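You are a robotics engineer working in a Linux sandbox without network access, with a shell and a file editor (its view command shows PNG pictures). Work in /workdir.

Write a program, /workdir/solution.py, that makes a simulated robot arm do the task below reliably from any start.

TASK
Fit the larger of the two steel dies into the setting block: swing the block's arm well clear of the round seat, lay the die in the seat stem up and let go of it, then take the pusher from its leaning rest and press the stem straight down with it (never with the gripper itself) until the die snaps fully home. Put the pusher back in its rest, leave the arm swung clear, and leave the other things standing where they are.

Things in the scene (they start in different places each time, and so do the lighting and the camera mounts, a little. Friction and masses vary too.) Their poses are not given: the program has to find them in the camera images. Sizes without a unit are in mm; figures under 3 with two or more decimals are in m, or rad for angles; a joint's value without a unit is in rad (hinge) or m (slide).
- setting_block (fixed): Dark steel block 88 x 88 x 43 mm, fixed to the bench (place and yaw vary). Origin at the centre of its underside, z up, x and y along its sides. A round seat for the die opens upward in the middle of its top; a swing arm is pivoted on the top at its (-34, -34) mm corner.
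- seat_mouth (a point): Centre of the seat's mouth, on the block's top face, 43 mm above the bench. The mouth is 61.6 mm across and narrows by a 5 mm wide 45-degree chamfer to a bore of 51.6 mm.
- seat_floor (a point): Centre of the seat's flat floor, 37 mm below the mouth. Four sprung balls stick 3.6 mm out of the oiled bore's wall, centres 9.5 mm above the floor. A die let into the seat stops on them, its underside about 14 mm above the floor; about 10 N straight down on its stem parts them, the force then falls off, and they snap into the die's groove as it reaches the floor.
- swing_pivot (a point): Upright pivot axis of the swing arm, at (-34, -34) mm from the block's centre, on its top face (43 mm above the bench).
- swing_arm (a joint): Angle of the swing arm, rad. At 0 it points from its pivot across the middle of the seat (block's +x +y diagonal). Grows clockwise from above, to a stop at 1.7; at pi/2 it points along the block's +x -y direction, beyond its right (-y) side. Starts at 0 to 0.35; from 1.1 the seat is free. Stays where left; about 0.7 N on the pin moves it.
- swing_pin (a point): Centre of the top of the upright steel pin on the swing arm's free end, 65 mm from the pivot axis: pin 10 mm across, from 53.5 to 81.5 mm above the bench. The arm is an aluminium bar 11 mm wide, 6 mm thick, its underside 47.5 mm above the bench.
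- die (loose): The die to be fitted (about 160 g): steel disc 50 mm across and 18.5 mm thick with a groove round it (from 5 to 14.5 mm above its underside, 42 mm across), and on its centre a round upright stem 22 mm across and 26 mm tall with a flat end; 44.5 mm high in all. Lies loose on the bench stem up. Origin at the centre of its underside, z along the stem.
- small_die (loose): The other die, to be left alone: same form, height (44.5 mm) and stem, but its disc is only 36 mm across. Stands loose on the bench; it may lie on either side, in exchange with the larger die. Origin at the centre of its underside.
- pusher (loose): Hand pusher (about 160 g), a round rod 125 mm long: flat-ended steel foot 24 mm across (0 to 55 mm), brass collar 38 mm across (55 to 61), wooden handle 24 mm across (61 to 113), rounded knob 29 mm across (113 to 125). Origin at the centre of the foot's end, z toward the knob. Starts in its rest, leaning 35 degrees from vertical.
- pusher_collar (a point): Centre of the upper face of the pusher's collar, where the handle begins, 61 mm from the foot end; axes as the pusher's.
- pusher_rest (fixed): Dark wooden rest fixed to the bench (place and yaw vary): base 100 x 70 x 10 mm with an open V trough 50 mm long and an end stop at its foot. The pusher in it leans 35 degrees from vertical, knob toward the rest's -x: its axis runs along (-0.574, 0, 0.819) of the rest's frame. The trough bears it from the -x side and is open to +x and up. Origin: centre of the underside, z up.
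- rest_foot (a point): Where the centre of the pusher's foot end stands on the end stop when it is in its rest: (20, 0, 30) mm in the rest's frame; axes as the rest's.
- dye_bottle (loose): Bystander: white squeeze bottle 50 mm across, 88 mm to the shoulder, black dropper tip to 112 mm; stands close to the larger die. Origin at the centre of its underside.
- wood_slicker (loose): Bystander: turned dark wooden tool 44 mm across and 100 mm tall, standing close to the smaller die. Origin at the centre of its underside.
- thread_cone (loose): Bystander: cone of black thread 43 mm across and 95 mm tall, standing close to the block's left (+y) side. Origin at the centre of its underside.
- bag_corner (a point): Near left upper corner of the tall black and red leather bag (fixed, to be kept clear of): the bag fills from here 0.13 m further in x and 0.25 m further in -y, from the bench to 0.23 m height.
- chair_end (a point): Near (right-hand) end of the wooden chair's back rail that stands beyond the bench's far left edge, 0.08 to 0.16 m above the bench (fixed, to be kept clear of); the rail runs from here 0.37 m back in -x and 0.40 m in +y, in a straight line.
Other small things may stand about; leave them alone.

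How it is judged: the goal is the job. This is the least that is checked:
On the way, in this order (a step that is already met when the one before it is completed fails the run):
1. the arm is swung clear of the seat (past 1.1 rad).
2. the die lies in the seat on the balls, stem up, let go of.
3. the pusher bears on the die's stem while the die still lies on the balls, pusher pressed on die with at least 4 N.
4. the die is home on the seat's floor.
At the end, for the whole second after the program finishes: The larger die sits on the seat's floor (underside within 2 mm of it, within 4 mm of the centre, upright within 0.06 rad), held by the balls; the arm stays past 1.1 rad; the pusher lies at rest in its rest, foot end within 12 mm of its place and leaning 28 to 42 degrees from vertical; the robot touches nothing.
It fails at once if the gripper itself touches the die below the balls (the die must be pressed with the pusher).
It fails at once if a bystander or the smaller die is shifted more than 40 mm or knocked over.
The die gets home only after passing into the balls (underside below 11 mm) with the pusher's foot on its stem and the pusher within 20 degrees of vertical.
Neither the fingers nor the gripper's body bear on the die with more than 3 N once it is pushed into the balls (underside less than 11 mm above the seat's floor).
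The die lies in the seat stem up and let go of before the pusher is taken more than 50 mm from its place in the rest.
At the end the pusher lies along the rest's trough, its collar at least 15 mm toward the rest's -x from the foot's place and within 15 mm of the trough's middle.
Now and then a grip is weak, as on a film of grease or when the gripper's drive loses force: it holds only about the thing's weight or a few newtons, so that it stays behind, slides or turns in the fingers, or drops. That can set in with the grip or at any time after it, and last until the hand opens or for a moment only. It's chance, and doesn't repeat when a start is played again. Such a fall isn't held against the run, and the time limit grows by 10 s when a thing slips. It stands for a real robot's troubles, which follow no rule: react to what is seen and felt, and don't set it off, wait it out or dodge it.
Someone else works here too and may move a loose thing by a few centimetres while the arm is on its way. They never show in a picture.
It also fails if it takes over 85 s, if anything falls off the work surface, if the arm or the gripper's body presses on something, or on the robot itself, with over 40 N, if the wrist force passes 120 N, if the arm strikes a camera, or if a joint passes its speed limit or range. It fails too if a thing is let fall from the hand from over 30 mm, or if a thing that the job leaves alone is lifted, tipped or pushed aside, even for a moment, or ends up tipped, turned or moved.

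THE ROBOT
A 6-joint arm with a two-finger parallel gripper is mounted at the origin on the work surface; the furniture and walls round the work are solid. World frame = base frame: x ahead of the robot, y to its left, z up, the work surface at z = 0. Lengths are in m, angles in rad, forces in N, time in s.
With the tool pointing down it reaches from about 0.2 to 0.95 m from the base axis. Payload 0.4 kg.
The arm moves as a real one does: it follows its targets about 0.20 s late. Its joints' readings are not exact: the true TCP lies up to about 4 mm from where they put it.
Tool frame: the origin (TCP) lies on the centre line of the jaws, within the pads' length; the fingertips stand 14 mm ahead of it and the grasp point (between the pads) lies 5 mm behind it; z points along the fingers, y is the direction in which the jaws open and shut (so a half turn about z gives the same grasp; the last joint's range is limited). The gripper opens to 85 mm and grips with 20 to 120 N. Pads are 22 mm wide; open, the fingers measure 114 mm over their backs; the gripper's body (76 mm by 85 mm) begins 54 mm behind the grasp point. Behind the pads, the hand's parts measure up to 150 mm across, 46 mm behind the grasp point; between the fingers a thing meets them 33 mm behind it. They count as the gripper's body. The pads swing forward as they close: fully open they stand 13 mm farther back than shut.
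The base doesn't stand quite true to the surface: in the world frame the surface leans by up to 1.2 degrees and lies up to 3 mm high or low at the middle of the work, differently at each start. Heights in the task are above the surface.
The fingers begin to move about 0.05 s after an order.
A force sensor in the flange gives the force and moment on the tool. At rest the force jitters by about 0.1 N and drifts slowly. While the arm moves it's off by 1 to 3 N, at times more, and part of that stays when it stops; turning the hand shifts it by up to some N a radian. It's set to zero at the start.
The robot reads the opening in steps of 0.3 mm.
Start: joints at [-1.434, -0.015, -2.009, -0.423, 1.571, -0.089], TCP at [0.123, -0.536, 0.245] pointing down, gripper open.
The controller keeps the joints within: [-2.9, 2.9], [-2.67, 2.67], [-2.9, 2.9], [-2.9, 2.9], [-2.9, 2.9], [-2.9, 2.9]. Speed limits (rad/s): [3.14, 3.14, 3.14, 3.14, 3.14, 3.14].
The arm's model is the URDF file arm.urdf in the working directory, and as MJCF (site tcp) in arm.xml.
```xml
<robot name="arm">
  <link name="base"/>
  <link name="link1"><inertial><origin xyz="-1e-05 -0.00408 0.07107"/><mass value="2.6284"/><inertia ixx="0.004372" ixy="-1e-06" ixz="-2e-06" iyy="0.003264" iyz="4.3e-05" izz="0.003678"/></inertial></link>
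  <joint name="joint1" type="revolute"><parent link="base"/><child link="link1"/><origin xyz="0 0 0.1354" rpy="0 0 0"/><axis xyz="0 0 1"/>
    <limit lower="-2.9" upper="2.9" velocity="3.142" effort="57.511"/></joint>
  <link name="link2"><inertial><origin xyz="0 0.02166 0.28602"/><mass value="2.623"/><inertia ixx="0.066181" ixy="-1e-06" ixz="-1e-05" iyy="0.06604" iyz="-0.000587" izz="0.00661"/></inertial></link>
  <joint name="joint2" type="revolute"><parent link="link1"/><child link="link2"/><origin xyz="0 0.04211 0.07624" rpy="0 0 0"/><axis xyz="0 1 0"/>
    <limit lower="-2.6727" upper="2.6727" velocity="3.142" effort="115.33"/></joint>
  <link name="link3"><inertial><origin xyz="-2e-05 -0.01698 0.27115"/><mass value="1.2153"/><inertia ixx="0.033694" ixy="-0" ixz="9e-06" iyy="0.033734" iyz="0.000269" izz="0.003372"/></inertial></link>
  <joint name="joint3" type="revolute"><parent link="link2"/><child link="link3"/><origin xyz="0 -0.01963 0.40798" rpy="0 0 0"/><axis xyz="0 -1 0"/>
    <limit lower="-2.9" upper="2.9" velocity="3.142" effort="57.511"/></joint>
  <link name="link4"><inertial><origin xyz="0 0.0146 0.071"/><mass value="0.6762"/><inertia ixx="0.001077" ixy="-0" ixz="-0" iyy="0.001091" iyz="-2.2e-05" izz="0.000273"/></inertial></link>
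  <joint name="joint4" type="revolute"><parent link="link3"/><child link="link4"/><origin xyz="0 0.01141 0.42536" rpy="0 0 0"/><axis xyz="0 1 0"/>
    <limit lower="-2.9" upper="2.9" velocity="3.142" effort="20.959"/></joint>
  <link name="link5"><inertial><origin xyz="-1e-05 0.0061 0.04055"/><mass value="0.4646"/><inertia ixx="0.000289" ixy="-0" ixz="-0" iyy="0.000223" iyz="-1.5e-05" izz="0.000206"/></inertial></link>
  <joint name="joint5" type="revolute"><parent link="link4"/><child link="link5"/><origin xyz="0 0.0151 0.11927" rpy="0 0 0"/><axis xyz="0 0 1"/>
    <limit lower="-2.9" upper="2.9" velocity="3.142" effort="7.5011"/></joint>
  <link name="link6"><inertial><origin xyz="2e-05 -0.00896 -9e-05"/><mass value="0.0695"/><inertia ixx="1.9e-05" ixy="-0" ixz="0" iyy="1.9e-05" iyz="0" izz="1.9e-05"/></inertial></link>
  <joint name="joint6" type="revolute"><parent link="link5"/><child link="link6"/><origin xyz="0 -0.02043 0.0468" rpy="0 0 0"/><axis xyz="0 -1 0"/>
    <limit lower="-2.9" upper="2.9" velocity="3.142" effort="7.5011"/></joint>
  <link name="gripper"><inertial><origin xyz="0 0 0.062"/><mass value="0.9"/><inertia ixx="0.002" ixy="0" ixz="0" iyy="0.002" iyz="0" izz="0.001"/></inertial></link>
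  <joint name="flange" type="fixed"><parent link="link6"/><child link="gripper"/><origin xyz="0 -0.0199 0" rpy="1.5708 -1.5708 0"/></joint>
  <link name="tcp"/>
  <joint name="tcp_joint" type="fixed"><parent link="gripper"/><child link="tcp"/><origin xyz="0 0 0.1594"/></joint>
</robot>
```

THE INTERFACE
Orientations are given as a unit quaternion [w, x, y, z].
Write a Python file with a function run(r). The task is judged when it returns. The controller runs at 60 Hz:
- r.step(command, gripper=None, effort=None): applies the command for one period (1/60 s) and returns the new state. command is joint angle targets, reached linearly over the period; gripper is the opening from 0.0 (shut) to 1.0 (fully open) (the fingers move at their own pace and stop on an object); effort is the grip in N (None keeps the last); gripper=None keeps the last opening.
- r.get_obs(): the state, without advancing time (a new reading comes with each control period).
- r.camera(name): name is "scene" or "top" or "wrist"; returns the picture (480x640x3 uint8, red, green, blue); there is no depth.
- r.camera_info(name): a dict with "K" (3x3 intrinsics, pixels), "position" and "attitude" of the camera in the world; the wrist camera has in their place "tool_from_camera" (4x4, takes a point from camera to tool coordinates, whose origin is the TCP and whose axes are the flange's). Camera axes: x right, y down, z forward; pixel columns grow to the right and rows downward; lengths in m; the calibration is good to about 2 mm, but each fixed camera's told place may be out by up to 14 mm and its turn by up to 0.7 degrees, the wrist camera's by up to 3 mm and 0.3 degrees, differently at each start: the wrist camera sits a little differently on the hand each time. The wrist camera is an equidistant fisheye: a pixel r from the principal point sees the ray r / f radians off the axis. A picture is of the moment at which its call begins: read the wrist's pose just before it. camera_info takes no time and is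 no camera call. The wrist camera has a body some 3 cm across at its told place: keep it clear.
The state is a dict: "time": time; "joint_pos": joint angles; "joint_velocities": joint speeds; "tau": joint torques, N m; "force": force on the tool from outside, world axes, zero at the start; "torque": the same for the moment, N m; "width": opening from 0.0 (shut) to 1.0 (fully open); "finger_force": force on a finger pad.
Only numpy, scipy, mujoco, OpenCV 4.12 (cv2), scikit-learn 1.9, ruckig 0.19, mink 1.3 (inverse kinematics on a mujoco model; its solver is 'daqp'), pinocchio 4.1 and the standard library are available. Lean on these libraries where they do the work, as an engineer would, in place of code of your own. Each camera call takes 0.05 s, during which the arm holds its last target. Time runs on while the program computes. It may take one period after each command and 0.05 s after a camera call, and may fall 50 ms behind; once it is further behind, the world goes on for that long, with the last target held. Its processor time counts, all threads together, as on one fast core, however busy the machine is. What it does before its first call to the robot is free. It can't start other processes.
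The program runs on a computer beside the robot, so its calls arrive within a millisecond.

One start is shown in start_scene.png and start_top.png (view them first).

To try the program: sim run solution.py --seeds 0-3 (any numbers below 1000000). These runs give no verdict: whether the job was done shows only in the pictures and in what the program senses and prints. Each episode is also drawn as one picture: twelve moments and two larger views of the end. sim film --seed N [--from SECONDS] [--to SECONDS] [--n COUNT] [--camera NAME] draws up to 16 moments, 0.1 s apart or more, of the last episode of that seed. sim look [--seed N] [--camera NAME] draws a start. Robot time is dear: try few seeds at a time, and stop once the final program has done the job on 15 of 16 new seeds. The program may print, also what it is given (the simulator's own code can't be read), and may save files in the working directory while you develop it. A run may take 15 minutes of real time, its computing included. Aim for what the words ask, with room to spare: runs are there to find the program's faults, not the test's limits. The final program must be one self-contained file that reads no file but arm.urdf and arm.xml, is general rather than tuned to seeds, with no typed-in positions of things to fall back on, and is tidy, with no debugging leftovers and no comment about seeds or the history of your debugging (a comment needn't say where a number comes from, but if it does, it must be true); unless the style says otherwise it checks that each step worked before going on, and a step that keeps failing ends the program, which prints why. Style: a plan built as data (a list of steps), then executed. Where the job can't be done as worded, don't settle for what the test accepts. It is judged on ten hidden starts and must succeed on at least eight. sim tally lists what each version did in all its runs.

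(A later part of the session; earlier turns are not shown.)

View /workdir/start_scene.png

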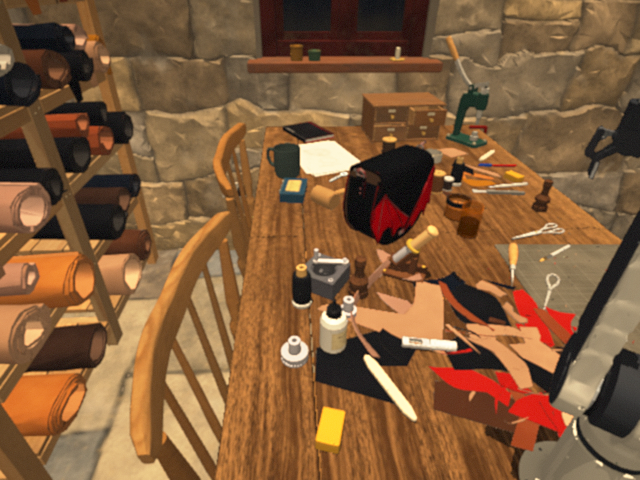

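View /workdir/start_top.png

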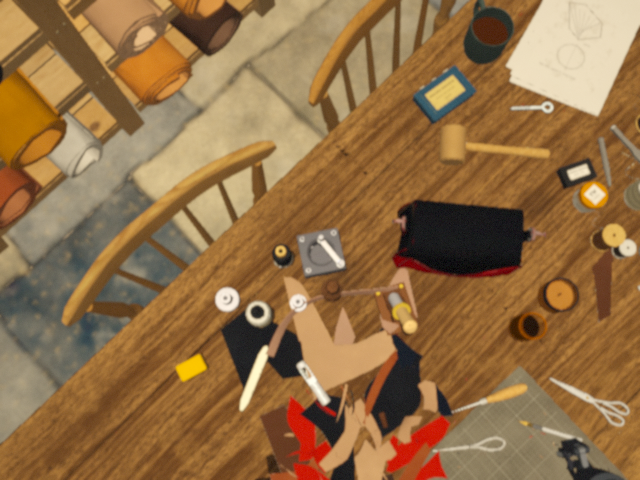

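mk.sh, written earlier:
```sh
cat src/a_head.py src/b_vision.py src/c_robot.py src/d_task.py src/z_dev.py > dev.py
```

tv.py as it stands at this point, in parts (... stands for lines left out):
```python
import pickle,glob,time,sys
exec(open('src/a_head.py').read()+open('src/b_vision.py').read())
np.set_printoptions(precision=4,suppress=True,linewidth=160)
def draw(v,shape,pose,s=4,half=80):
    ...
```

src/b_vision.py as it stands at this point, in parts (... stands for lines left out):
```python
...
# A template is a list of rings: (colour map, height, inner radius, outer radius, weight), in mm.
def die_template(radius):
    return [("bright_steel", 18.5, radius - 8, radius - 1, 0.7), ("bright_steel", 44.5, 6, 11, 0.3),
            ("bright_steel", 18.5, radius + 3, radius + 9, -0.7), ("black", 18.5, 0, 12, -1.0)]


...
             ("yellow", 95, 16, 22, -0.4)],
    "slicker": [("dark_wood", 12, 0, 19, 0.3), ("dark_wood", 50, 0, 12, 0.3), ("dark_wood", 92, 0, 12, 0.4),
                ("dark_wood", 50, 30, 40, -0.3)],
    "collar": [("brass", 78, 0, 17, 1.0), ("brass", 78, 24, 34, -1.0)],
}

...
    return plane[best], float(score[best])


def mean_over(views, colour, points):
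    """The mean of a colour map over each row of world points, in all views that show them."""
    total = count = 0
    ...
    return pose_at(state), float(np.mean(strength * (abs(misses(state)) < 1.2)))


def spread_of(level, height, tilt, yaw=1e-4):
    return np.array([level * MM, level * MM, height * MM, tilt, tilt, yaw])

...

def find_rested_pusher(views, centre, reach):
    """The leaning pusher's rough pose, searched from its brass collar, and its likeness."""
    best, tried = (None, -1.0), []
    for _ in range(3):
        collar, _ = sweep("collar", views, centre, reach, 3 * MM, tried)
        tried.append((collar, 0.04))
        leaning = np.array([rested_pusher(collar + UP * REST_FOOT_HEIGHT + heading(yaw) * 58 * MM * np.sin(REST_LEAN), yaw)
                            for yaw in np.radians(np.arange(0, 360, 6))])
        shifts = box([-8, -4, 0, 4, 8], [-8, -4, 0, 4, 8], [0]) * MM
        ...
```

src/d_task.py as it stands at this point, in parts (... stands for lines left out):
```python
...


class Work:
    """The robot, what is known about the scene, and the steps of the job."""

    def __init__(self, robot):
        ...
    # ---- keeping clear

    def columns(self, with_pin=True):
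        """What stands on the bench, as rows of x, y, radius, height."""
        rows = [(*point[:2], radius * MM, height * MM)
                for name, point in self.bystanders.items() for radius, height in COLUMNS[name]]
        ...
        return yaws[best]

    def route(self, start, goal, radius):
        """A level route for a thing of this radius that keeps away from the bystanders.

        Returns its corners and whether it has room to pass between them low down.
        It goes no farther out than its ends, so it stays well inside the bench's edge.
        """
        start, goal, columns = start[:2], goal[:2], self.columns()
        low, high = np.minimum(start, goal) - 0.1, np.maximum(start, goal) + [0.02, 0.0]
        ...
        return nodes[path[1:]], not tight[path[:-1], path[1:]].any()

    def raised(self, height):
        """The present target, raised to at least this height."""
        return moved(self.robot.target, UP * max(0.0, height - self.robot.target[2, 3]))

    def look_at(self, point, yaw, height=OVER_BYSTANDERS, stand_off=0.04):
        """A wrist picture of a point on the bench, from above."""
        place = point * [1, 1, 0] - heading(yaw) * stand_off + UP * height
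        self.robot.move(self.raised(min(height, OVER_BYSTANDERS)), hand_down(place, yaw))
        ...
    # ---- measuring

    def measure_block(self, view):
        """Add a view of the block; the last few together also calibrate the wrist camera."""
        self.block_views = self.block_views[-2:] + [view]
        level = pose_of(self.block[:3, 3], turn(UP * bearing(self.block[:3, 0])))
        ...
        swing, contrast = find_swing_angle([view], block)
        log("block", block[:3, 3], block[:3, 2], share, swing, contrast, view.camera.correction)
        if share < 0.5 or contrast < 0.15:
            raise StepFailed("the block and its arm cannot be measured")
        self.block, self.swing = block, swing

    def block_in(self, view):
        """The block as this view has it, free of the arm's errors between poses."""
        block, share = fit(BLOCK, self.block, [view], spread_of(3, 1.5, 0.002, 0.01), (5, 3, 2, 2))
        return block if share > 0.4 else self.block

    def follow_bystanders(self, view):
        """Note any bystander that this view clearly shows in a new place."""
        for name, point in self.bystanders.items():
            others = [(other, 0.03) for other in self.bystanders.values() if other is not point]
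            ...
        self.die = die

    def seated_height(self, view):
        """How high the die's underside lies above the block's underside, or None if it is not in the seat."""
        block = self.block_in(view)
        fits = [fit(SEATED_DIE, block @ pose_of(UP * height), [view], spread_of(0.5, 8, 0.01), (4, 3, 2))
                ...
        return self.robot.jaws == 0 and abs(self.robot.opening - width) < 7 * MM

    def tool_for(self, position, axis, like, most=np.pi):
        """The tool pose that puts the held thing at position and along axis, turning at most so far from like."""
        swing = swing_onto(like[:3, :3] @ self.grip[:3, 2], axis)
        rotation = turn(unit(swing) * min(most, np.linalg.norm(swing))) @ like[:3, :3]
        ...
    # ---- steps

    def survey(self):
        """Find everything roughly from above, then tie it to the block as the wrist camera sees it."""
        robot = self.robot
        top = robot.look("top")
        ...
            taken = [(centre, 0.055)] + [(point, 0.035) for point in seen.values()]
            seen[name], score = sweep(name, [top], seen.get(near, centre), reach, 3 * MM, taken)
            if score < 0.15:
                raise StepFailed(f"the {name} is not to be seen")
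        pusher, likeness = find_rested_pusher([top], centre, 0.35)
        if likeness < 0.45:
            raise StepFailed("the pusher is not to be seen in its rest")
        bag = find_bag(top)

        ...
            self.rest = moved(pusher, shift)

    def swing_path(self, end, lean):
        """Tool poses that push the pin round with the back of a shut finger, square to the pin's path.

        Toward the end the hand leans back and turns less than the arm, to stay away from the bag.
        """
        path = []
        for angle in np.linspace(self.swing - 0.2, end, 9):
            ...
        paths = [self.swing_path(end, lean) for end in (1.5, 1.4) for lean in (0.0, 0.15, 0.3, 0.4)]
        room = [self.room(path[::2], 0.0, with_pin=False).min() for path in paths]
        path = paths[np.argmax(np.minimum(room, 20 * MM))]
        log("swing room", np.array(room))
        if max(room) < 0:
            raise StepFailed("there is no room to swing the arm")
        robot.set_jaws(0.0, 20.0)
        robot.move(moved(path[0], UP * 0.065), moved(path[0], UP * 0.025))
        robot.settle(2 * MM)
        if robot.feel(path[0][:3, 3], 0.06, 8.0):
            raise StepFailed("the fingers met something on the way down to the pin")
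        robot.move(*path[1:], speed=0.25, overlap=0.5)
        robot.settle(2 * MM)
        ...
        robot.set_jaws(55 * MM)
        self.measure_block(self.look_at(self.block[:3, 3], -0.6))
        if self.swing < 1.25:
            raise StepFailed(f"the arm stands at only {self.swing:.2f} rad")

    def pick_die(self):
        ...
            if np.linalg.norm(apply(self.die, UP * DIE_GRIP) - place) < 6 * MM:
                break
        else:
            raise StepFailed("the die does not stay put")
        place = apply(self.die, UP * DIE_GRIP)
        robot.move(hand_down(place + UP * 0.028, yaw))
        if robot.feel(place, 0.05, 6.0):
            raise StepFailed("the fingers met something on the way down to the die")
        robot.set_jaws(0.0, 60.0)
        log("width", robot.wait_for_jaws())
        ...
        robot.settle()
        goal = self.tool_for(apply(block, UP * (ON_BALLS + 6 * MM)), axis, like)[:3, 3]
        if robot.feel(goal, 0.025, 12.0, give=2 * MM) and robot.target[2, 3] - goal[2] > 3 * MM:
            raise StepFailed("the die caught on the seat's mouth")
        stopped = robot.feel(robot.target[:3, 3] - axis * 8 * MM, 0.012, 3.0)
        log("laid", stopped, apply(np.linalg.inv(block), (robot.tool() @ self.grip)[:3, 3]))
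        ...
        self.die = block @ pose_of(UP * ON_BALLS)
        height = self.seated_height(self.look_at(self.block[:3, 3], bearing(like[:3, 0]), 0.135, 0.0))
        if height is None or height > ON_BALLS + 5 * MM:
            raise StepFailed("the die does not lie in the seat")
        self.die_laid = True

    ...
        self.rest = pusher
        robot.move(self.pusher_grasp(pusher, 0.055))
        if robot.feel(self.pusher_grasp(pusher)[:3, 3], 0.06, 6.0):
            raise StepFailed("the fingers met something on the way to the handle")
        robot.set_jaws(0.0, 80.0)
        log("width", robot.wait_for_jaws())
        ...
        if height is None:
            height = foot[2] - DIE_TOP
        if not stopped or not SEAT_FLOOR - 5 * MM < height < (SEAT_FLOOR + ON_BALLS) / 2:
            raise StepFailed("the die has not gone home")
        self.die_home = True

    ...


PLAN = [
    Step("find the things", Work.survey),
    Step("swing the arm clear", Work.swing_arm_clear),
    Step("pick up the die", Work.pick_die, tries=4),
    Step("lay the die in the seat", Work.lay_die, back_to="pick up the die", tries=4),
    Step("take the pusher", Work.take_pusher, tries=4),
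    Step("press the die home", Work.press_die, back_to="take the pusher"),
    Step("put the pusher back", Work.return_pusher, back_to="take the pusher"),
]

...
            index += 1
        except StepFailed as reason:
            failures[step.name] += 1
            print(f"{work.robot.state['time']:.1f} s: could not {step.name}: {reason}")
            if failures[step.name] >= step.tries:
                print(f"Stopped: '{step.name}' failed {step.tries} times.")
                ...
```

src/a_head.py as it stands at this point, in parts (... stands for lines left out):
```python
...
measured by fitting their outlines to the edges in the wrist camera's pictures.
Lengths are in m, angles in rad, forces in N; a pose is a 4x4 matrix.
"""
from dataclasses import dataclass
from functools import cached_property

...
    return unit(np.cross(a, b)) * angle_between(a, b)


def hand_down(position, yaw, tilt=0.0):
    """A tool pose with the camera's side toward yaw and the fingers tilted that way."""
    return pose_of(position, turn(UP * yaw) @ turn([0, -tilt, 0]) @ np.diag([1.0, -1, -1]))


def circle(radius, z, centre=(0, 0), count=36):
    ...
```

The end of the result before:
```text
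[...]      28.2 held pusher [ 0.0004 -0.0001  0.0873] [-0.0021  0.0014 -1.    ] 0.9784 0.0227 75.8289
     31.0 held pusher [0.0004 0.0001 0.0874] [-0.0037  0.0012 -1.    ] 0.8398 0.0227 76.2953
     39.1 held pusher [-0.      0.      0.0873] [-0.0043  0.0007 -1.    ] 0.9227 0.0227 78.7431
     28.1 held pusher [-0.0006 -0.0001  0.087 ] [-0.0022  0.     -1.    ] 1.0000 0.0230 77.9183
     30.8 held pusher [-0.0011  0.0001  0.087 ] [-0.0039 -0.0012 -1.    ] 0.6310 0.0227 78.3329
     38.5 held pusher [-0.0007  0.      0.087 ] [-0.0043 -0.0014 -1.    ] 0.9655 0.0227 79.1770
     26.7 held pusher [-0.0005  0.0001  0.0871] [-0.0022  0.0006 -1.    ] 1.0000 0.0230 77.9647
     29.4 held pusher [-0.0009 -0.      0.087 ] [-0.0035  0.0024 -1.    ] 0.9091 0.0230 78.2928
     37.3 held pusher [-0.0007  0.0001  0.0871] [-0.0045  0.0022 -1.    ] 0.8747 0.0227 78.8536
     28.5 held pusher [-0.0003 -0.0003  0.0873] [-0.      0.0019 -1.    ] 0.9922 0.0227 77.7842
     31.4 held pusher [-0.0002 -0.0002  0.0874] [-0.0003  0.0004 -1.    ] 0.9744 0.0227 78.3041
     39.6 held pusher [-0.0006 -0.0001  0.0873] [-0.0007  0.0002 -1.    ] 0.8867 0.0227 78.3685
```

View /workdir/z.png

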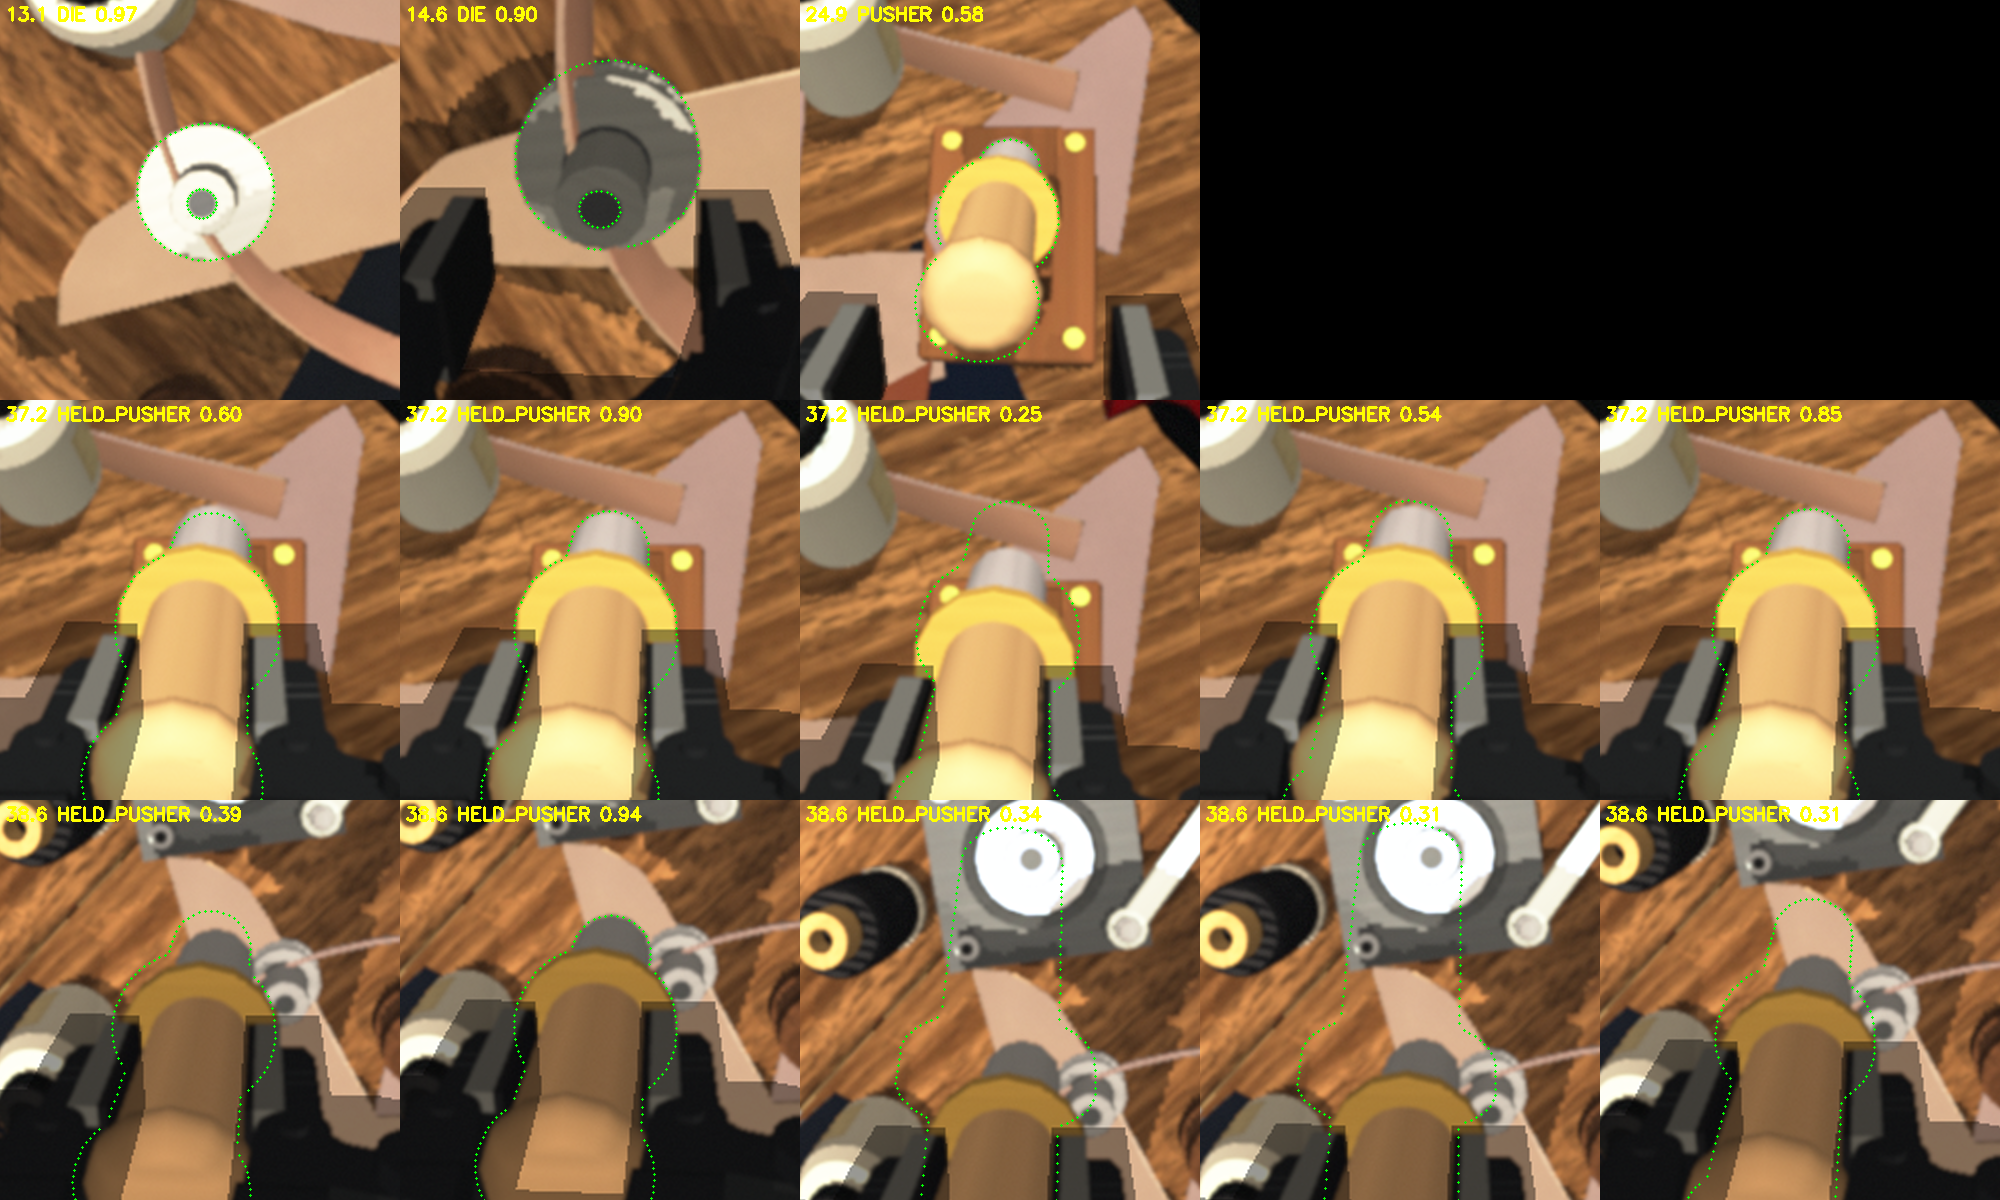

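```bash
cd /workdir; python - <<'E'
s=open('src/b_vision.py').read()
s=s.replace('''("bright_steel", 18.5, radius + 3, radius + 9, -0.7), ("black", 18.5, 0, 12, -1.0)]''','''("bright_steel", 18.5, radius + 3, radius + 9, -0.7), ("black", 18.5, 0, 12, -0.3)]''')
s=s.replace('''    "collar": [''','''    "stem_end": [("log_light", 0, 6, 10, 1.0), ("log_light", 0, 0, 4, -1.0), ("grey", 0, 0, 10, 1.0)],
    "collar": [''')
s=s.replace('''def mean_over(''','''def sweep_several(count, name, views, centre, reach, cell=2 * MM, avoid=()):
    """The best few separate places for a template."""
    points = []
    for _ in range(count):
        points.append(sweep(name, views, centre, reach, cell, [*avoid, *((point, 0.02) for point in points)])[0])
    return points


def mean_over(''')
s=s.replace('''def spread_of(''','''def best_fit(shape, guesses, view, spread, keep=4):
    """Fit the guesses that lie closest to the picture's edges; returns the best (pose, share)."""
    def closeness(pose):
        points, _, pixels, strength = match_edges(shape, pose, view, 5)
        miss = np.linalg.norm(view.project(apply(pose, points)) - pixels, axis=1)
        return (strength / (1 + (miss / 2) ** 2)).sum() / (len(miss) + 20)

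    chosen = sorted(guesses, key=closeness, reverse=True)[:keep]
    return max((fit(shape, guess, [view], spread, (8, 5, 3, 2)) for guess in chosen), key=lambda result: result[1])


def spread_of(''')
s=s.replace('''    best, tried = (None, -1.0), []
    for _ in range(3):
        collar, _ = sweep("collar", views, centre, reach, 3 * MM, tried)
        tried.append((collar, 0.04))
''','''    best = (None, -1.0)
    for collar in sweep_several(4, "collar", views, centre, reach, 3 * MM):
''')
open('src/b_vision.py','w').write(s)
E
cat > src/d_task.py <<'E'
# -------------------------------------------------------------------- work

# Columns that stand for a thing when keeping clear of it: (radius, height) in mm.
COLUMNS = {
    "bottle": [(25, 92), (18, 112)],
    "cone": [(22, 50), (18, 95)],
    "slicker": [(22, 100)],
    "small_die": [(18, 19), (11, 45)],
}
OVER_BYSTANDERS = 0.155     # TCP height at which the fingertips pass over the bystanders
OVER_PUSHER = 0.225         # the same for the rested pusher, and for the bystanders with the pusher held
DIE_GRIP = 39 * MM          # the TCP above the held die's underside
DIE_CARRY = 59 * MM         # the carried die's underside, just over the block and its arm
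PUSHER_GRIP = 87 * MM       # the TCP above the held pusher's foot: the knob lies between pads and palm
CAMERA_RIGHT = -np.pi / 2   # the hand's usual yaw


class Work:
    """The robot, what is known about the scene, and the steps of the job."""

    def __init__(self, robot):
        self.robot = robot
        self.block = self.die = self.pusher = self.bag = None
        self.rest = None            # the pusher's pose as first found in its rest
        self.bystanders = {}
        self.block_views = []
        self.swing = 0.0
        self.grip = None            # the held thing's pose in the tool frame
        self.die_laid = self.die_home = False

    # ---- keeping clear

    def columns(self, with_pin=True):
        """What stands on the bench, as rows of x, y, radius, height."""
        rows = [(*point[:2], radius * MM, height * MM)
                for name, point in self.bystanders.items() for radius, height in COLUMNS[name]]
        if with_pin:
            rows.append((*apply(self.block, pin_at(self.swing))[:2], 6 * MM, PIN_TOP))
        return np.array(rows)

    def room(self, tools, opening, with_pin=True):
        """The least distance, at each tool pose, from the hand to the bystanders, the bag and the block.

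        The block is measured closely, so a little room beside it counts as more.
        """
        hand, columns = hand_cloud(opening, self.robot.cameras["wrist"].told[:3, 3]), self.columns(with_pin)
        distances = []
        for tool in tools:
            points = apply(tool, hand)
            sideways = np.hypot(points[:, :1] - columns[:, 0], points[:, 1:2] - columns[:, 1]) - columns[:, 2]
            to_columns = np.maximum(sideways, points[:, 2:] - self.block[2, 3] - columns[:, 3]).min()
            to_bag = (abs(points - self.bag) - BAG_SIZE * [0.5, 0.5, 1]).max(1).min()
            to_block = (abs(apply(np.linalg.inv(self.block), points)) - [BLOCK_HALF, BLOCK_HALF, BLOCK_TOP]).max(1).min()
            distances.append(min(to_columns, to_bag, 2 * to_block + 15 * MM))
        return np.array(distances)

    def die_grasp(self, die, opening, preferred, lifts=(0, 4 * MM, 8 * MM)):
        """The tool pose on the die's stem that leaves the hand most room, low and near the preferred yaw.

        The camera stays on the robot's right, away from the chair beyond the bench's left edge.
        """
        lean = swing_onto(UP, die[:3, 2])
        options = [(yaw, lift) for yaw in np.radians(np.arange(-165, 16, 7.5)) for lift in lifts]
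        tools = [moved(hand_down(apply(die, UP * (DIE_GRIP + lift)), yaw), 0, lean) for yaw, lift in options]
        room = self.room(tools, opening)
        yaws, lifts = np.transpose(options)
        best = np.argmax(np.minimum(room, 12 * MM) + 0.3 * np.minimum(room, 25 * MM)
                         - 2 * MM * abs(yaws - preferred) - 0.6 * lifts)
        log("room", room[best], np.degrees(yaws[best]), lifts[best])
        if room[best] < -2 * MM:
            raise StepFailed("there is no room for the hand at the die")
        return tools[best]

    def route(self, start, goal, radius):
        """A level route for a thing of this radius that keeps away from the bystanders.

        Returns its corners and whether it has room to pass between them low down.
        It goes no farther out than its goal, so it stays well inside the bench's edge.
        """
        start, goal, columns = start[:2], goal[:2], self.columns()
        low, high = np.minimum(start, goal) - 0.1, np.maximum(start, goal) + [0.02, 0.0]
        grid = box(*np.linspace(low, high, 18).T, [0])[:, :2]
        nodes = np.vstack([start, goal, grid[np.linalg.norm(grid, axis=1) < np.linalg.norm(goal)]])
        legs = nodes[None] - nodes[:, None]
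        length = np.linalg.norm(legs, axis=-1)
        cost, tight = length + 0.05, np.zeros(length.shape, bool)
        for x, y, column_radius, height in columns:
            offset = np.array([x, y]) - nodes
            along = np.clip((legs * offset[:, None]).sum(-1) / (length ** 2 + 1e-12), 0, 1)
            gap = np.linalg.norm(offset[:, None] - along[..., None] * legs, axis=-1) - column_radius - radius
            at_ends = min(gap[0, 0], gap[1, 1]) - 0.5 * MM
            if height > DIE_CARRY - 10 * MM:
                cost += 6 * np.maximum(min(25 * MM, at_ends) - gap, 0)
                tight |= gap < np.clip(at_ends, 6 * MM, 13 * MM)
            else:
                cost += 3 * np.maximum(-gap, 0)
        _, before = dijkstra(cost + 0.1 * tight, indices=0, return_predecessors=True)
        path = [1]
        while path[0] != 0:
            path.insert(0, before[path[0]])
        return nodes[path[1:]], not tight[path[:-1], path[1:]].any()

    def raised(self, height):
        """The present target, raised to at least this height."""
        return moved(self.robot.target, UP * max(0.0, height - self.robot.target[2, 3]))

    def beside_seat(self):
        """A high, upright tool pose on the robot's side of the block, clear of the bag."""
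        return hand_down(self.block[:3, 3] + [-0.06, 0, OVER_PUSHER], CAMERA_RIGHT)

    def look_at(self, point, yaw, height=OVER_BYSTANDERS, stand_off=0.04):
        """A wrist picture of a point on the bench, from above."""
        place = point * [1, 1, 0] - heading(yaw) * stand_off + UP * height
        self.robot.move(self.raised(min(height, OVER_BYSTANDERS)), hand_down(place, yaw))
        self.robot.settle(1.5 * MM)
        return self.robot.look()

    # ---- measuring

    def measure_block(self, view):
        """Add a view of the block; the last few together also calibrate the wrist camera."""
        self.block_views = self.block_views[-2:] + [view]
        level = pose_of(self.block[:3, 3], turn(UP * bearing(self.block[:3, 0])))
        block, share = fit(BLOCK, level, self.block_views, spread_of(8, 3, 0.01, 0.08), (6, 3, 2, 2), calibrate=True)
        swing, contrast = find_swing_angle([view], block)
        log("block", block[:3, 3], block[:3, 2], share, swing, contrast, view.camera.correction)
        if share < 0.5 or contrast < 0.15:
            raise StepFailed("the block and its arm cannot be measured")
        self.block, self.swing = block, swing

    def block_in(self, view):
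        """The block as this view has it, free of the arm's errors between poses."""
        block, share = fit(BLOCK, self.block, [view], spread_of(3, 1.5, 0.002, 0.01), (5, 3, 2, 2))
        return block if share > 0.4 else self.block

    def follow_bystanders(self, view):
        """Note any bystander that this view clearly shows in a new place."""
        for name, point in self.bystanders.items():
            others = [(other, 0.03) for other in self.bystanders.values() if other is not point]
            found, score = sweep(name, [view], point, 0.06, 2.5 * MM, others + [(self.die[:3, 3], 0.035)])
            if score > 0.75 and np.linalg.norm(found - point) > 18 * MM:
                log("  BYSTANDER", name, found - point, score)
                self.bystanders[name] = found

    def measure_die(self, view, reach):
        """Find the die, stem up on the bench or the block, within reach of where it was last seen."""
        ground = self.die[:3, 3] * [1, 1, 0] + UP * self.block[2, 3]
        others = [(self.bystanders[name], 0.035) for name in ("small_die", "bottle")] + [(self.block[:3, 3], 0.06)]
        places = sweep_several(2, "die", [view], ground, reach, 2.5 * MM, others)
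        guesses = [pose_of(place, self.block[:3, :3]) for place in places]
        die, share = best_fit(DIE, guesses, view, spread_of(6, 1.5, 0.005))
        if share < 0.7:
            guesses = [self.die]
            for end in sweep_several(3, "stem_end", [view], ground + UP * 0.07, reach, 1.5 * MM):
                ray = unit(end - (view.tool @ view.camera.mount())[:3, 3])
                for height in np.arange(45, 90, 8.5) * MM:
                    place = end + ray * (self.block[2, 3] + height - end[2]) / ray[2]
                    guesses += [pose_of(place, turn(lean)) @ pose_of(-UP * DIE_TOP)
                                for lean in [np.zeros(3), *circle(0.2, 0, count=6), *circle(0.45, 0, count=8)]]
            found = best_fit(DIE_ON_STEEL, guesses, view, spread_of(5, 5, 0.1))
            log("  ASKEW", found[0][:3, 3], found[0][:3, 2], found[1], share)
            if found[1] > share + 0.1:
                die, share = found
        log("die", die[:3, 3], "moved", die[:3, 3] - self.die[:3, 3], share)
        if share < 0.55:
            raise StepFailed("the die is not to be seen standing stem up")
        self.die = die

    def seated_height(self, view):
        """How high the die's underside lies above the block's underside, or None if it is not in the seat."""
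        block = self.block_in(view)
        guesses = [block @ pose_of(UP * height) for height in (ON_BALLS, SEAT_FLOOR)]
        die, share = best_fit(SEATED_DIE, guesses, view, spread_of(0.5, 8, 0.01))
        place = apply(np.linalg.inv(block), die[:3, 3])
        log("seated", place, share)
        in_seat = share > 0.65 and np.linalg.norm(place[:2]) < 2 * MM and place[2] < ON_BALLS + 5 * MM
        return place[2] if in_seat else None

    def note_die_in_seat(self, view):
        """Whether the die lies in the seat on the balls."""
        height = self.seated_height(view)
        if height is not None and height < SEAT_FLOOR + 4 * MM:
            raise Hopeless("the die has fallen through the balls, so it cannot be pressed home with the pusher")
        self.die_laid = height is not None
        return self.die_laid

    def measure_grip(self, view, shape, width, slides, tilts):
        """Find how the held thing sits: it may have slid along the fingers or turned between them."""
        if not self.holds(width):
            raise StepFailed("the fingers hold nothing")
        in_hand = View(view.image, view.camera, opening=view.opening)
        grip, share = fit(shape, self.grip, [in_hand], spread_of(1.5, 0.5, 0.004), (5, 3, 2))
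        log("held", grip[:3, 3], grip[:3, 2], share, self.robot.opening, self.robot.state["finger_force"])
        if share < 0.75:
            guesses = [pose_of(UP * slide * MM, turn([0, tilt, 0])) @ self.grip for slide in slides for tilt in tilts]
            found = best_fit(shape, guesses, in_hand, np.array([4 * MM, 2 * MM, 3 * MM, 0.01, 0.05, 1e-4]))
            log("  TURNED?", found[0][:3, 3], found[0][:3, 2], found[1])
            if found[1] > max(share + 0.12, 0.5):
                grip = found[0]
        self.grip = grip

    def measure_held_pusher(self):
        self.measure_grip(self.robot.look(), HELD_PUSHER, HANDLE_WIDTH, (-12, -6, 0, 6, 12), np.arange(-0.4, 0.41, 0.05))

    def measure_pusher(self, view):
        """Find the pusher leaning in or near its rest."""
        pusher, share = fit(PUSHER, self.pusher, [view], spread_of(5, 2, 0.015, 0.05))
        if share < 0.8:
            guesses = [moved(self.pusher, shift * MM) for shift in box(range(-12, 13, 4), range(-12, 13, 4), [0])]
            found = best_fit(PUSHER, guesses, view, spread_of(5, 3, 0.04, 0.08))
            pusher, share = max((pusher, share), found, key=lambda result: result[1])
        log("pusher", pusher[:3, 3] - self.pusher[:3, 3], np.degrees(angle_between(pusher[:3, 2], UP)), share)
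        if share < 0.5:
            raise StepFailed("the pusher is not to be seen at its rest")
        self.pusher = pusher

    # ---- holding

    def holds(self, width):
        return self.robot.jaws == 0 and abs(self.robot.opening - width) < 7 * MM

    def close_on(self, thing, width, effort):
        self.robot.set_jaws(0.0, effort)
        self.robot.wait_for_jaws()
        if not self.holds(width):
            raise StepFailed(f"the fingers closed to {self.robot.opening / MM:.0f} mm, not {width / MM:.0f} mm")
        self.grip = np.linalg.inv(self.robot.tool()) @ thing

    def let_go(self, opening):
        self.robot.set_jaws(opening)
        self.robot.wait_for_jaws()
        self.grip = None

    def tool_for(self, position, axis, like, most=np.pi):
        """The tool pose that puts the held thing at position and along axis, turning at most so far from like."""
        swing = swing_onto(like[:3, :3] @ self.grip[:3, 2], axis)
        rotation = turn(unit(swing) * min(most, np.linalg.norm(swing))) @ like[:3, :3]
        return pose_of(position - rotation @ self.grip[:3, 3], rotation)

    @staticmethod
    def pusher_grasp(pusher):
        """The tool pose in line with the pusher and over its knob.

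        The jaws close in the plane of the lean, so the weight bears on a pad and cannot turn it.
        """
        axis = pusher[:3, 2]
        upright = hand_down(apply(pusher, UP * PUSHER_GRIP), bearing(-axis) + CAMERA_RIGHT)
        return moved(upright, 0, swing_onto(UP, axis))

    # ---- steps

    def survey(self):
        """Find everything roughly from above, then tie it to the block as the wrist camera sees it."""
        top = self.robot.look("top")
        block = find_block([top], np.zeros(3), 0.9, 5 * MM)
        centre = block[:3, 3]
        face = np.median(top.sample(top.rgb, top.project(apply(block, circle(38 * MM, BLOCK_TOP)))), axis=0)
        top.camera.white = top.camera.white * face / face.mean()
        top = View(top.image, top.camera)
        seen = {}
        for name, near, reach in (("bottle", "block", 0.32), ("die", "bottle", 0.13), ("small_die", "block", 0.35),
                                  ("cone", "block", 0.14), ("slicker", "small_die", 0.12)):
            taken = [(centre, 0.055)] + [(point, 0.035) for point in seen.values()]
            seen[name], score = sweep(name, [top], seen.get(near, centre), reach, 3 * MM, taken)
            if score < 0.25:
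                raise StepFailed(f"the {name} is not to be seen")
        pusher, likeness = find_rested_pusher([top], centre, 0.35)
        if likeness < 0.45:
            raise StepFailed("the pusher is not to be seen in its rest")
        bag = find_bag(top)

        view = self.look_at(centre, -0.1, BAG_SIZE[2] + 0.03, 0.1)
        self.block_views = []
        self.block = find_block([view], centre, 0.045, 2 * MM)
        self.measure_block(view)
        shift = self.block[:3, 3] - centre
        self.die = pose_of(seen.pop("die") + shift)
        self.bystanders = {name: point + shift for name, point in seen.items()}
        self.bag = bag + shift
        guess, _ = find_rested_pusher([view], pusher[:3, 3] * [1, 1, 0] + shift, 0.06)
        guess, share = fit(PUSHER, guess, [view], spread_of(8, 2, 0.015, 0.15))
        log("rest", guess[:3, 3], pusher[:3, 3] + shift, share, "bag", self.bag)
        self.pusher = guess if share > 0.5 else moved(pusher, shift)

    def swing_path(self, end, lean):
        """Tool poses that push the pin round with the back of a shut finger, square to the pin's path.

        Toward the end the hand leans back and turns less than the arm, to stay away from the bag.
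        """
        path = []
        for angle in np.linspace(self.swing - 0.16, end, 9):
            progress = np.clip(angle / end, 0, 1)
            outward = bearing(self.block[:3, 0]) + np.pi / 4 - angle
            tip = apply(self.block, pin_at(angle) + UP * 64 * MM) + heading(outward + np.pi / 2) * 17 * MM
            tool = moved(hand_down(tip, outward + 0.25 * progress), 0, -heading(outward) * lean * progress)
            path.append(behind(tool, 14 * MM))
        return path

    def swing_arm_clear(self):
        robot = self.robot
        robot.set_jaws(55 * MM)
        view = self.look_at(self.block[:3, 3], CAMERA_RIGHT)
        self.measure_block(view)
        self.follow_bystanders(view)
        if self.swing > 1.3:
            return
        paths = [self.swing_path(end, lean) for end in (1.5, 1.42) for lean in (0.0, 0.15, 0.3, 0.4)]
        room = np.array([self.room(path[::2], 0.0, with_pin=False).min() for path in paths])
        path = paths[np.argmax(room > min(room.max() - 2 * MM, 18 * MM))]
        log("swing room", room)
        if room.max() < -5 * MM:
            raise StepFailed("there is no room to swing the arm")
        robot.set_jaws(0.0, 20.0)
        robot.move(moved(path[0], UP * 0.065), moved(path[0], UP * 0.025))
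        robot.settle(2 * MM)
        if robot.feel(path[0][:3, 3], 0.06, 8.0):
            raise StepFailed("the fingers met something on the way down to the pin")
        robot.move(*path[1:], speed=0.25, overlap=0.5)
        robot.settle(2 * MM)
        back = moved(path[-1], unit(path[-2][:3, 3] - path[-1][:3, 3]) * 6 * MM)
        robot.move(back, moved(back, UP * 0.06))
        robot.set_jaws(55 * MM)
        self.measure_block(self.look_at(self.block[:3, 3], -0.6))
        if self.swing < 1.25:
            raise StepFailed(f"the arm stands at only {self.swing:.2f} rad")

    def pick_die(self):
        robot, opening = self.robot, 44 * MM
        if self.die_laid or self.holds(STEM_WIDTH):
            return
        robot.set_jaws(opening)
        near_seat = np.linalg.norm((self.die - self.block)[:2, 3]) < 0.05
        view = self.look_at(self.die[:3, 3], CAMERA_RIGHT, stand_off=0.0 if near_seat else 0.04)
        if near_seat and self.note_die_in_seat(view):
            return
        self.measure_die(view, 0.13)
        self.follow_bystanders(view)
        for _ in range(3):
            expected = apply(self.die, UP * DIE_TOP)
            grasp = self.die_grasp(self.die, opening, bearing(robot.target[:3, 0]))
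            hover, height = behind(grasp, 0.032), OVER_BYSTANDERS - 0.015
            robot.move(self.raised(height), moved(hover, UP * max(0.0, height - hover[2, 3])), hover, overlap=0.2)
            robot.settle()
            self.measure_die(robot.look(), 0.06)
            if np.linalg.norm(apply(self.die, UP * DIE_TOP) - expected) < 7 * MM:
                break
        else:
            raise StepFailed("the die does not stay put")
        grasp = moved(grasp, apply(self.die, UP * DIE_TOP) - expected)
        robot.move(behind(grasp, 0.028))
        if robot.feel(grasp[:3, 3], 0.05, 6.0):
            raise StepFailed("the fingers met something on the way down to the die")
        self.close_on(self.die, STEM_WIDTH, 60.0)
        self.grip = pose_of(self.grip[:3, 3] * [1, 0, 1], np.diag([1.0, -1, -1]))

    def carry_die(self):
        """Bring the die over the block's top beside the seat, low and round the bystanders if there is a way."""
        robot, start = self.robot, self.robot.target
        start_yaw = bearing(start[:3, 0])
        yaw = bearing(self.die_grasp(self.block @ pose_of(UP * ON_BALLS), 38 * MM, start_yaw, [0])[:3, 0])
        route, low = self.route(start[:3, 3], self.block[:3, 3], 27 * MM)
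        last_leg = np.vstack([start[:2, 3], route])[-2] - route[-1]
        route[-1] += unit(last_leg) * min(np.linalg.norm(last_leg), 25 * MM)
        height = self.block[2, 3] + self.grip[2, 3] + DIE_CARRY
        travel = height if low else height + 0.07
        log("route", len(route), low)
        corners = zip(route, np.linspace(start_yaw, yaw, len(route) + 1)[1:])
        robot.move(self.raised(travel), *(hand_down([*corner, travel], angle) for corner, angle in corners),
                   hand_down([*route[-1], height], yaw), speed=0.25, overlap=0.2, holding=STEM_WIDTH)
        robot.settle(2 * MM)

    def lower_die(self):
        """Measure the die and the seat in one picture, then feel the die down onto the balls."""
        robot, axis, like = self.robot, self.block[:3, 2], self.robot.target
        view = robot.look()
        self.measure_grip(view, DIE_ON_STEEL, STEM_WIDTH, (0, 4, 8, 12, 16), (-0.2, -0.1, 0, 0.1, 0.2))
        block = self.block_in(view)
        over, inside = (self.tool_for(apply(block, UP * height), axis, like)
                        for height in (BLOCK_TOP + 3 * MM, ON_BALLS + 6 * MM))
        robot.move(moved(over, axis * 5 * MM), over, speed=0.2, overlap=0.4, holding=STEM_WIDTH)
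        robot.settle()
        if robot.feel(inside[:3, 3], 0.03, 12.0, give=2 * MM) and (robot.target - inside)[2, 3] > 3 * MM:
            raise StepFailed("the die caught on the seat's mouth")
        stopped = robot.feel(robot.target[:3, 3] - axis * 8 * MM, 0.012, 3.0)
        log("laid", stopped, apply(np.linalg.inv(block), (robot.tool() @ self.grip)[:3, 3]))

    def lay_die(self):
        robot = self.robot
        if self.die_laid:
            return
        try:
            self.carry_die()
            self.lower_die()
        finally:
            self.die = robot.tool() @ self.grip
        self.let_go(38 * MM)
        if not self.note_die_in_seat(self.look_at(self.block[:3, 3], bearing(robot.target[:3, 0]), 0.135, 0.0)):
            raise StepFailed("the die does not lie in the seat")

    def take_pusher(self):
        robot = self.robot
        if self.holds(HANDLE_WIDTH):
            return
        robot.set_jaws(48 * MM)
        hover = behind(self.pusher_grasp(self.pusher), 0.06)
        if np.linalg.norm((robot.target - hover)[:3, 3]) > 0.08:
            robot.move(self.raised(OVER_BYSTANDERS), moved(self.beside_seat(), -UP * 0.02), moved(hover, UP * 0.05), hover)
        else:
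            robot.move(hover)
        robot.settle()
        self.measure_pusher(robot.look())
        if self.rest is None:
            self.rest = self.pusher
        grasp = self.pusher_grasp(self.pusher)
        log("pusher room", self.room([grasp], 48 * MM))
        robot.move(behind(grasp, 0.055))
        if robot.feel(grasp[:3, 3], 0.06, 6.0):
            raise StepFailed("the fingers met something on the way to the handle")
        self.close_on(self.pusher, HANDLE_WIDTH, 80.0)
        self.measure_held_pusher()
        robot.move(moved(robot.target, UP * 0.045), speed=0.15, holding=HANDLE_WIDTH)

    def press_die(self):
        robot, axis = self.robot, self.block[:3, 2]
        if self.die_home:
            return
        robot.move(hand_down(self.raised(OVER_PUSHER)[:3, 3], CAMERA_RIGHT), self.beside_seat(),
                   speed=0.3, overlap=0.25, holding=HANDLE_WIDTH)
        robot.settle(1.5 * MM)
        self.measure_held_pusher()
        ready = self.tool_for(apply(self.block, UP * (ON_BALLS + DIE_TOP + 7 * MM)), axis, robot.target)
        robot.move(moved(ready, UP * 0.06), ready, speed=0.25, holding=HANDLE_WIDTH)
        robot.settle()
        stopped = robot.feel(ready[:3, 3] - axis * 0.046, 0.016, 22.0, tip=self.grip[:3, 3])
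        foot = apply(np.linalg.inv(self.block), (robot.tool() @ self.grip)[:3, 3])
        log("pressed", stopped, foot)
        robot.move(moved(ready, axis * 0.01), moved(ready, axis * 0.02 - ready[:3, 0] * 0.018), holding=HANDLE_WIDTH)
        robot.settle()
        height = self.seated_height(robot.look())
        if height is None:
            height = foot[2] - DIE_TOP
        if not stopped or abs(height - SEAT_FLOOR) > 5 * MM:
            raise StepFailed("the die has not gone home")
        self.die_home = True

    def return_pusher(self):
        robot = self.robot
        grasp = self.pusher_grasp(self.rest)
        above = moved(grasp, UP * 0.045)
        if np.linalg.norm((robot.target - above)[:3, 3]) > 0.08:
            upright = hand_down(above[:3, 3] * [1, 1, 0] + UP * OVER_PUSHER, CAMERA_RIGHT)
            robot.move(self.raised(OVER_PUSHER), self.beside_seat(), upright, above,
                       speed=0.3, overlap=0.25, holding=HANDLE_WIDTH)
        else:
            robot.move(above, speed=0.15, holding=HANDLE_WIDTH)
        robot.settle()
        self.measure_held_pusher()
        down = self.tool_for(self.rest[:3, 3], self.rest[:3, 2], grasp, most=0.4)
        robot.move(moved(down, UP * 0.011), speed=0.15, holding=HANDLE_WIDTH)
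        robot.settle()
        stopped = robot.feel(down[:3, 3] - UP * 5 * MM, 0.015, 3.5)
        log("rested", stopped, robot.tool()[:3, 3] - down[:3, 3])
        self.let_go(48 * MM)
        robot.move(behind(robot.target, 0.065), speed=0.25)
        robot.settle()
        self.pusher = self.rest
        self.measure_pusher(robot.look())
        if (np.linalg.norm((self.pusher - self.rest)[:3, 3]) > 8 * MM
                or angle_between(self.pusher[:3, 2], self.rest[:3, 2]) > 0.09):
            raise StepFailed("the pusher does not lie along the trough")

    def recover(self):
        """After a failed step: unless the hand still holds its thing, free the fingers and draw back."""
        robot = self.robot
        if self.grip is not None and (self.holds(STEM_WIDTH) or self.holds(HANDLE_WIDTH)):
            return
        if robot.jaws == 0 and robot.opening > 3 * MM:
            self.let_go(robot.opening + 12 * MM)
        self.grip = None
        if robot.target[2, 3] < OVER_BYSTANDERS - 0.03:
            robot.move(behind(robot.target, 0.06), speed=0.25)


# -------------------------------------------------------------------- plan

@dataclass
class Step:
    name: str
    action: Callable[[Work], None]
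    back_to: str = None     # the step to go on from after a failure, if not this one
    tries: int = 3


PLAN = [
    Step("find the things", Work.survey),
    Step("swing the arm clear", Work.swing_arm_clear),
    Step("pick up the die", Work.pick_die, tries=4),
    Step("lay the die in the seat", Work.lay_die, back_to="pick up the die", tries=5),
    Step("take the pusher", Work.take_pusher, tries=4),
    Step("press the die home", Work.press_die, back_to="take the pusher"),
    Step("put the pusher back", Work.return_pusher, back_to="take the pusher"),
]


def execute(plan, work):
    """Carry out the steps in order, going back after a failure; raises Hopeless if one keeps failing."""
    names = [step.name for step in plan]
    failures = dict.fromkeys(names, 0)
    index, failed = 0, False
    while index < len(plan):
        step = plan[index]
        try:
            log("==", step.name)
            if failed:
                work.recover()
            step.action(work)
            index, failed = index + 1, False
        except StepFailed as reason:
            print(f"{work.robot.state['time']:.1f} s: could not {step.name}: {reason}")
            failures[step.name] += 1
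            if failures[step.name] >= step.tries:
                raise Hopeless(f"'{step.name}' failed {step.tries} times, last because {reason}") from reason
            index, failed = names.index(step.back_to or step.name), True


def run(r):
    work = Work(Robot(r))
    try:
        execute(PLAN, work)
    except Hopeless as reason:
        print(f"Stopped: {reason}.")
    else:
        print(f"Done after {work.robot.state['time']:.1f} s: the die is home and the pusher is back in its rest.")
E
python - <<'E'
s=open('/workdir/src/a_head.py').read()
s=s.replace("from dataclasses","from collections.abc import Callable\nfrom dataclasses")
s=s.replace('''def hand_down(position, yaw, tilt=0.0):
    """A tool pose with the camera's side toward yaw and the fingers tilted that way."""
    return pose_of(position, turn(UP * yaw) @ turn([0, -tilt, 0]) @ np.diag([1.0, -1, -1]))
''','''def hand_down(position, yaw):
    """A tool pose with the fingers pointing down and the camera's side toward yaw."""
    return pose_of(position, turn(UP * yaw) @ np.diag([1.0, -1, -1]))


def behind(tool, distance):
    """The tool pose drawn back along its fingers."""
    return tool @ pose_of(-UP * distance)
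''')
open('/workdir/src/a_head.py','w').write(s)
E
cat > summ.sh <<'E'
grep -E "^seed [0-9]+: |peaks|could not|Stopped|Done|tag|BYST|TURNED|ASKEW|INJ|Error|seated|pressed| die \[|rested|room| pusher \[" | cut -c1-150
E
sh mk.sh; sim run dev.py --seeds 7,14,15 > out1.txt; sh summ.sh < out1.txt
```

```text
seed 7: ran (44.34 s, 0.72 s of it while the program computed)
  peaks (forces smoothed over 0.04 s; joint_speed as a share of its limit): {'wrist_N': 29.31, 'joint_speed': 0.58}
      4.7 swing room [0.007 0.007 0.007 0.007 0.007 0.007 0.007 0.007]
     13.0 die [ 0.4326 -0.0837 -0.0018] moved [-0.0004  0.0018 -0.002 ] 0.9684
     13.0 room 0.0209 -75.0000 0.0000
     14.5 die [ 0.4323 -0.0824 -0.0038] moved [-0.0003  0.0014 -0.002 ] 0.8762
     16.0 room 0.0231 -75.0000 0.0000
    19.4 s: could not lay the die in the seat: the die caught on the seat's mouth
     19.4 room 0.0231 -75.0000 0.0000
     24.2 seated [ 0.0001 -0.0003  0.0182] 1.0000
     26.7 pusher [-0.0022  0.0028 -0.0031] 36.6250 0.7006
     26.7 pusher room [0.0556]
     28.7   TURNED? [0.0036 0.0004 0.0803] [-0.0325 -0.0027 -0.9995] 0.7040
     31.7   TURNED? [0.0045 0.0006 0.0874] [-0.0375 -0.0053 -0.9993] 0.7707
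     35.9 pressed True [ 0.0043 -0.0001  0.0595]
     36.7 seated [-0.0004  0.0001  0.0052] 0.9860
     41.4 rested True [-0.0004 -0.0022  0.0097]
     42.9 pusher [ 0.001   0.001  -0.0009] 37.1805 0.7269
    Done after 42.9 s: the die is home and the pusher is back in its rest.
    tag 309180
seed 14: ran (45.16 s, 0.91 s of it while the program computed)
  peaks (forces smoothed over 0.04 s; joint_speed as a share of its limit): {'wrist_N': 34.86, 'joint_speed': 0.57}
      4.7 swing room [0.0138 0.0137 0.0135 0.0134 0.0138 0.0137 0.0135 0.0134]
     13.4 die [ 0.436  -0.0567 -0.0041] moved [-0.      0.0033 -0.003 ] 0.9579
     13.4 room 0.0189 -90.0000 0.0000
     14.9 die [ 0.436  -0.0549 -0.0058] moved [-0.      0.0018 -0.0016] 0.7830
     16.4 room 0.0242 -82.5000 0.0000
    20.0 s: could not lay the die in the seat: the die caught on the seat's mouth
     20.0 room 0.0242 -82.5000 0.0000
     24.8 seated [-0.0001 -0.0002  0.0181] 0.8611
     27.3 pusher [ 0.0012  0.0049 -0.0017] 35.6038 0.6811
     27.3 pusher room [0.074]
     29.3   TURNED? [-0.0296 -0.0005  0.0818] [ 0.3465 -0.0018 -0.938 ] 0.7143
     32.1   TURNED? [0.0042 0.0003 0.0761] [-0.0343  0.0011 -0.9994] 0.9383
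     36.3 pressed True [ 0.0043 -0.0013  0.0607]
     37.1 seated [ 0.0002 -0.      0.004 ] 0.8431
     42.3 rested True [-0.0003 -0.0011  0.0131]
     43.6 pusher [ 0.0007  0.0007 -0.0013] 35.3994 0.7251
    Done after 43.6 s: the die is home and the pusher is back in its rest.
    tag 289376
seed 15: ran (45.86 s, 0.79 s of it while the program computed)
  peaks (forces smoothed over 0.04 s; joint_speed as a share of its limit): {'wrist_N': 27.13, 'joint_speed': 0.71}
      4.8 swing room [0.0205 0.0202 0.02   0.0198 0.0205 0.0202 0.0199 0.0198]
     13.0 die [ 0.4181  0.1136 -0.0009] moved [-0.0017 -0.0046  0.0009] 1.0000
     13.0 room 0.0117 -97.5000 0.0000
     14.4 die [ 0.4179  0.1146 -0.0022] moved [-0.0002  0.001  -0.0013] 1.0000
     15.9 room 0.0242 -97.5000 0.0000
    20.2 s: could not lay the die in the seat: the die caught on the seat's mouth
     20.2 room 0.0242 -97.5000 0.0000
     25.1 seated [-0.     -0.0004  0.0184] 1.0000
     27.6 pusher [-0.0024 -0.0012 -0.0046] 35.4523 0.6424
     27.6 pusher room [0.0645]
     29.7   TURNED? [0.0018 0.0006 0.0808] [-0.0088 -0.0047 -0.9999] 0.7813
     36.9 pressed True [0.003  0.0001 0.0501]
     37.7 seated [-0.0003  0.0001  0.0047] 0.9861
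     43.1 rested True [0.0006 0.0001 0.0005]
     44.4 pusher [ 0.0008  0.0022 -0.0006] 36.5851 0.7118
    Done after 44.4 s: the die is home and the pusher is back in its rest.
    tag 306732
```

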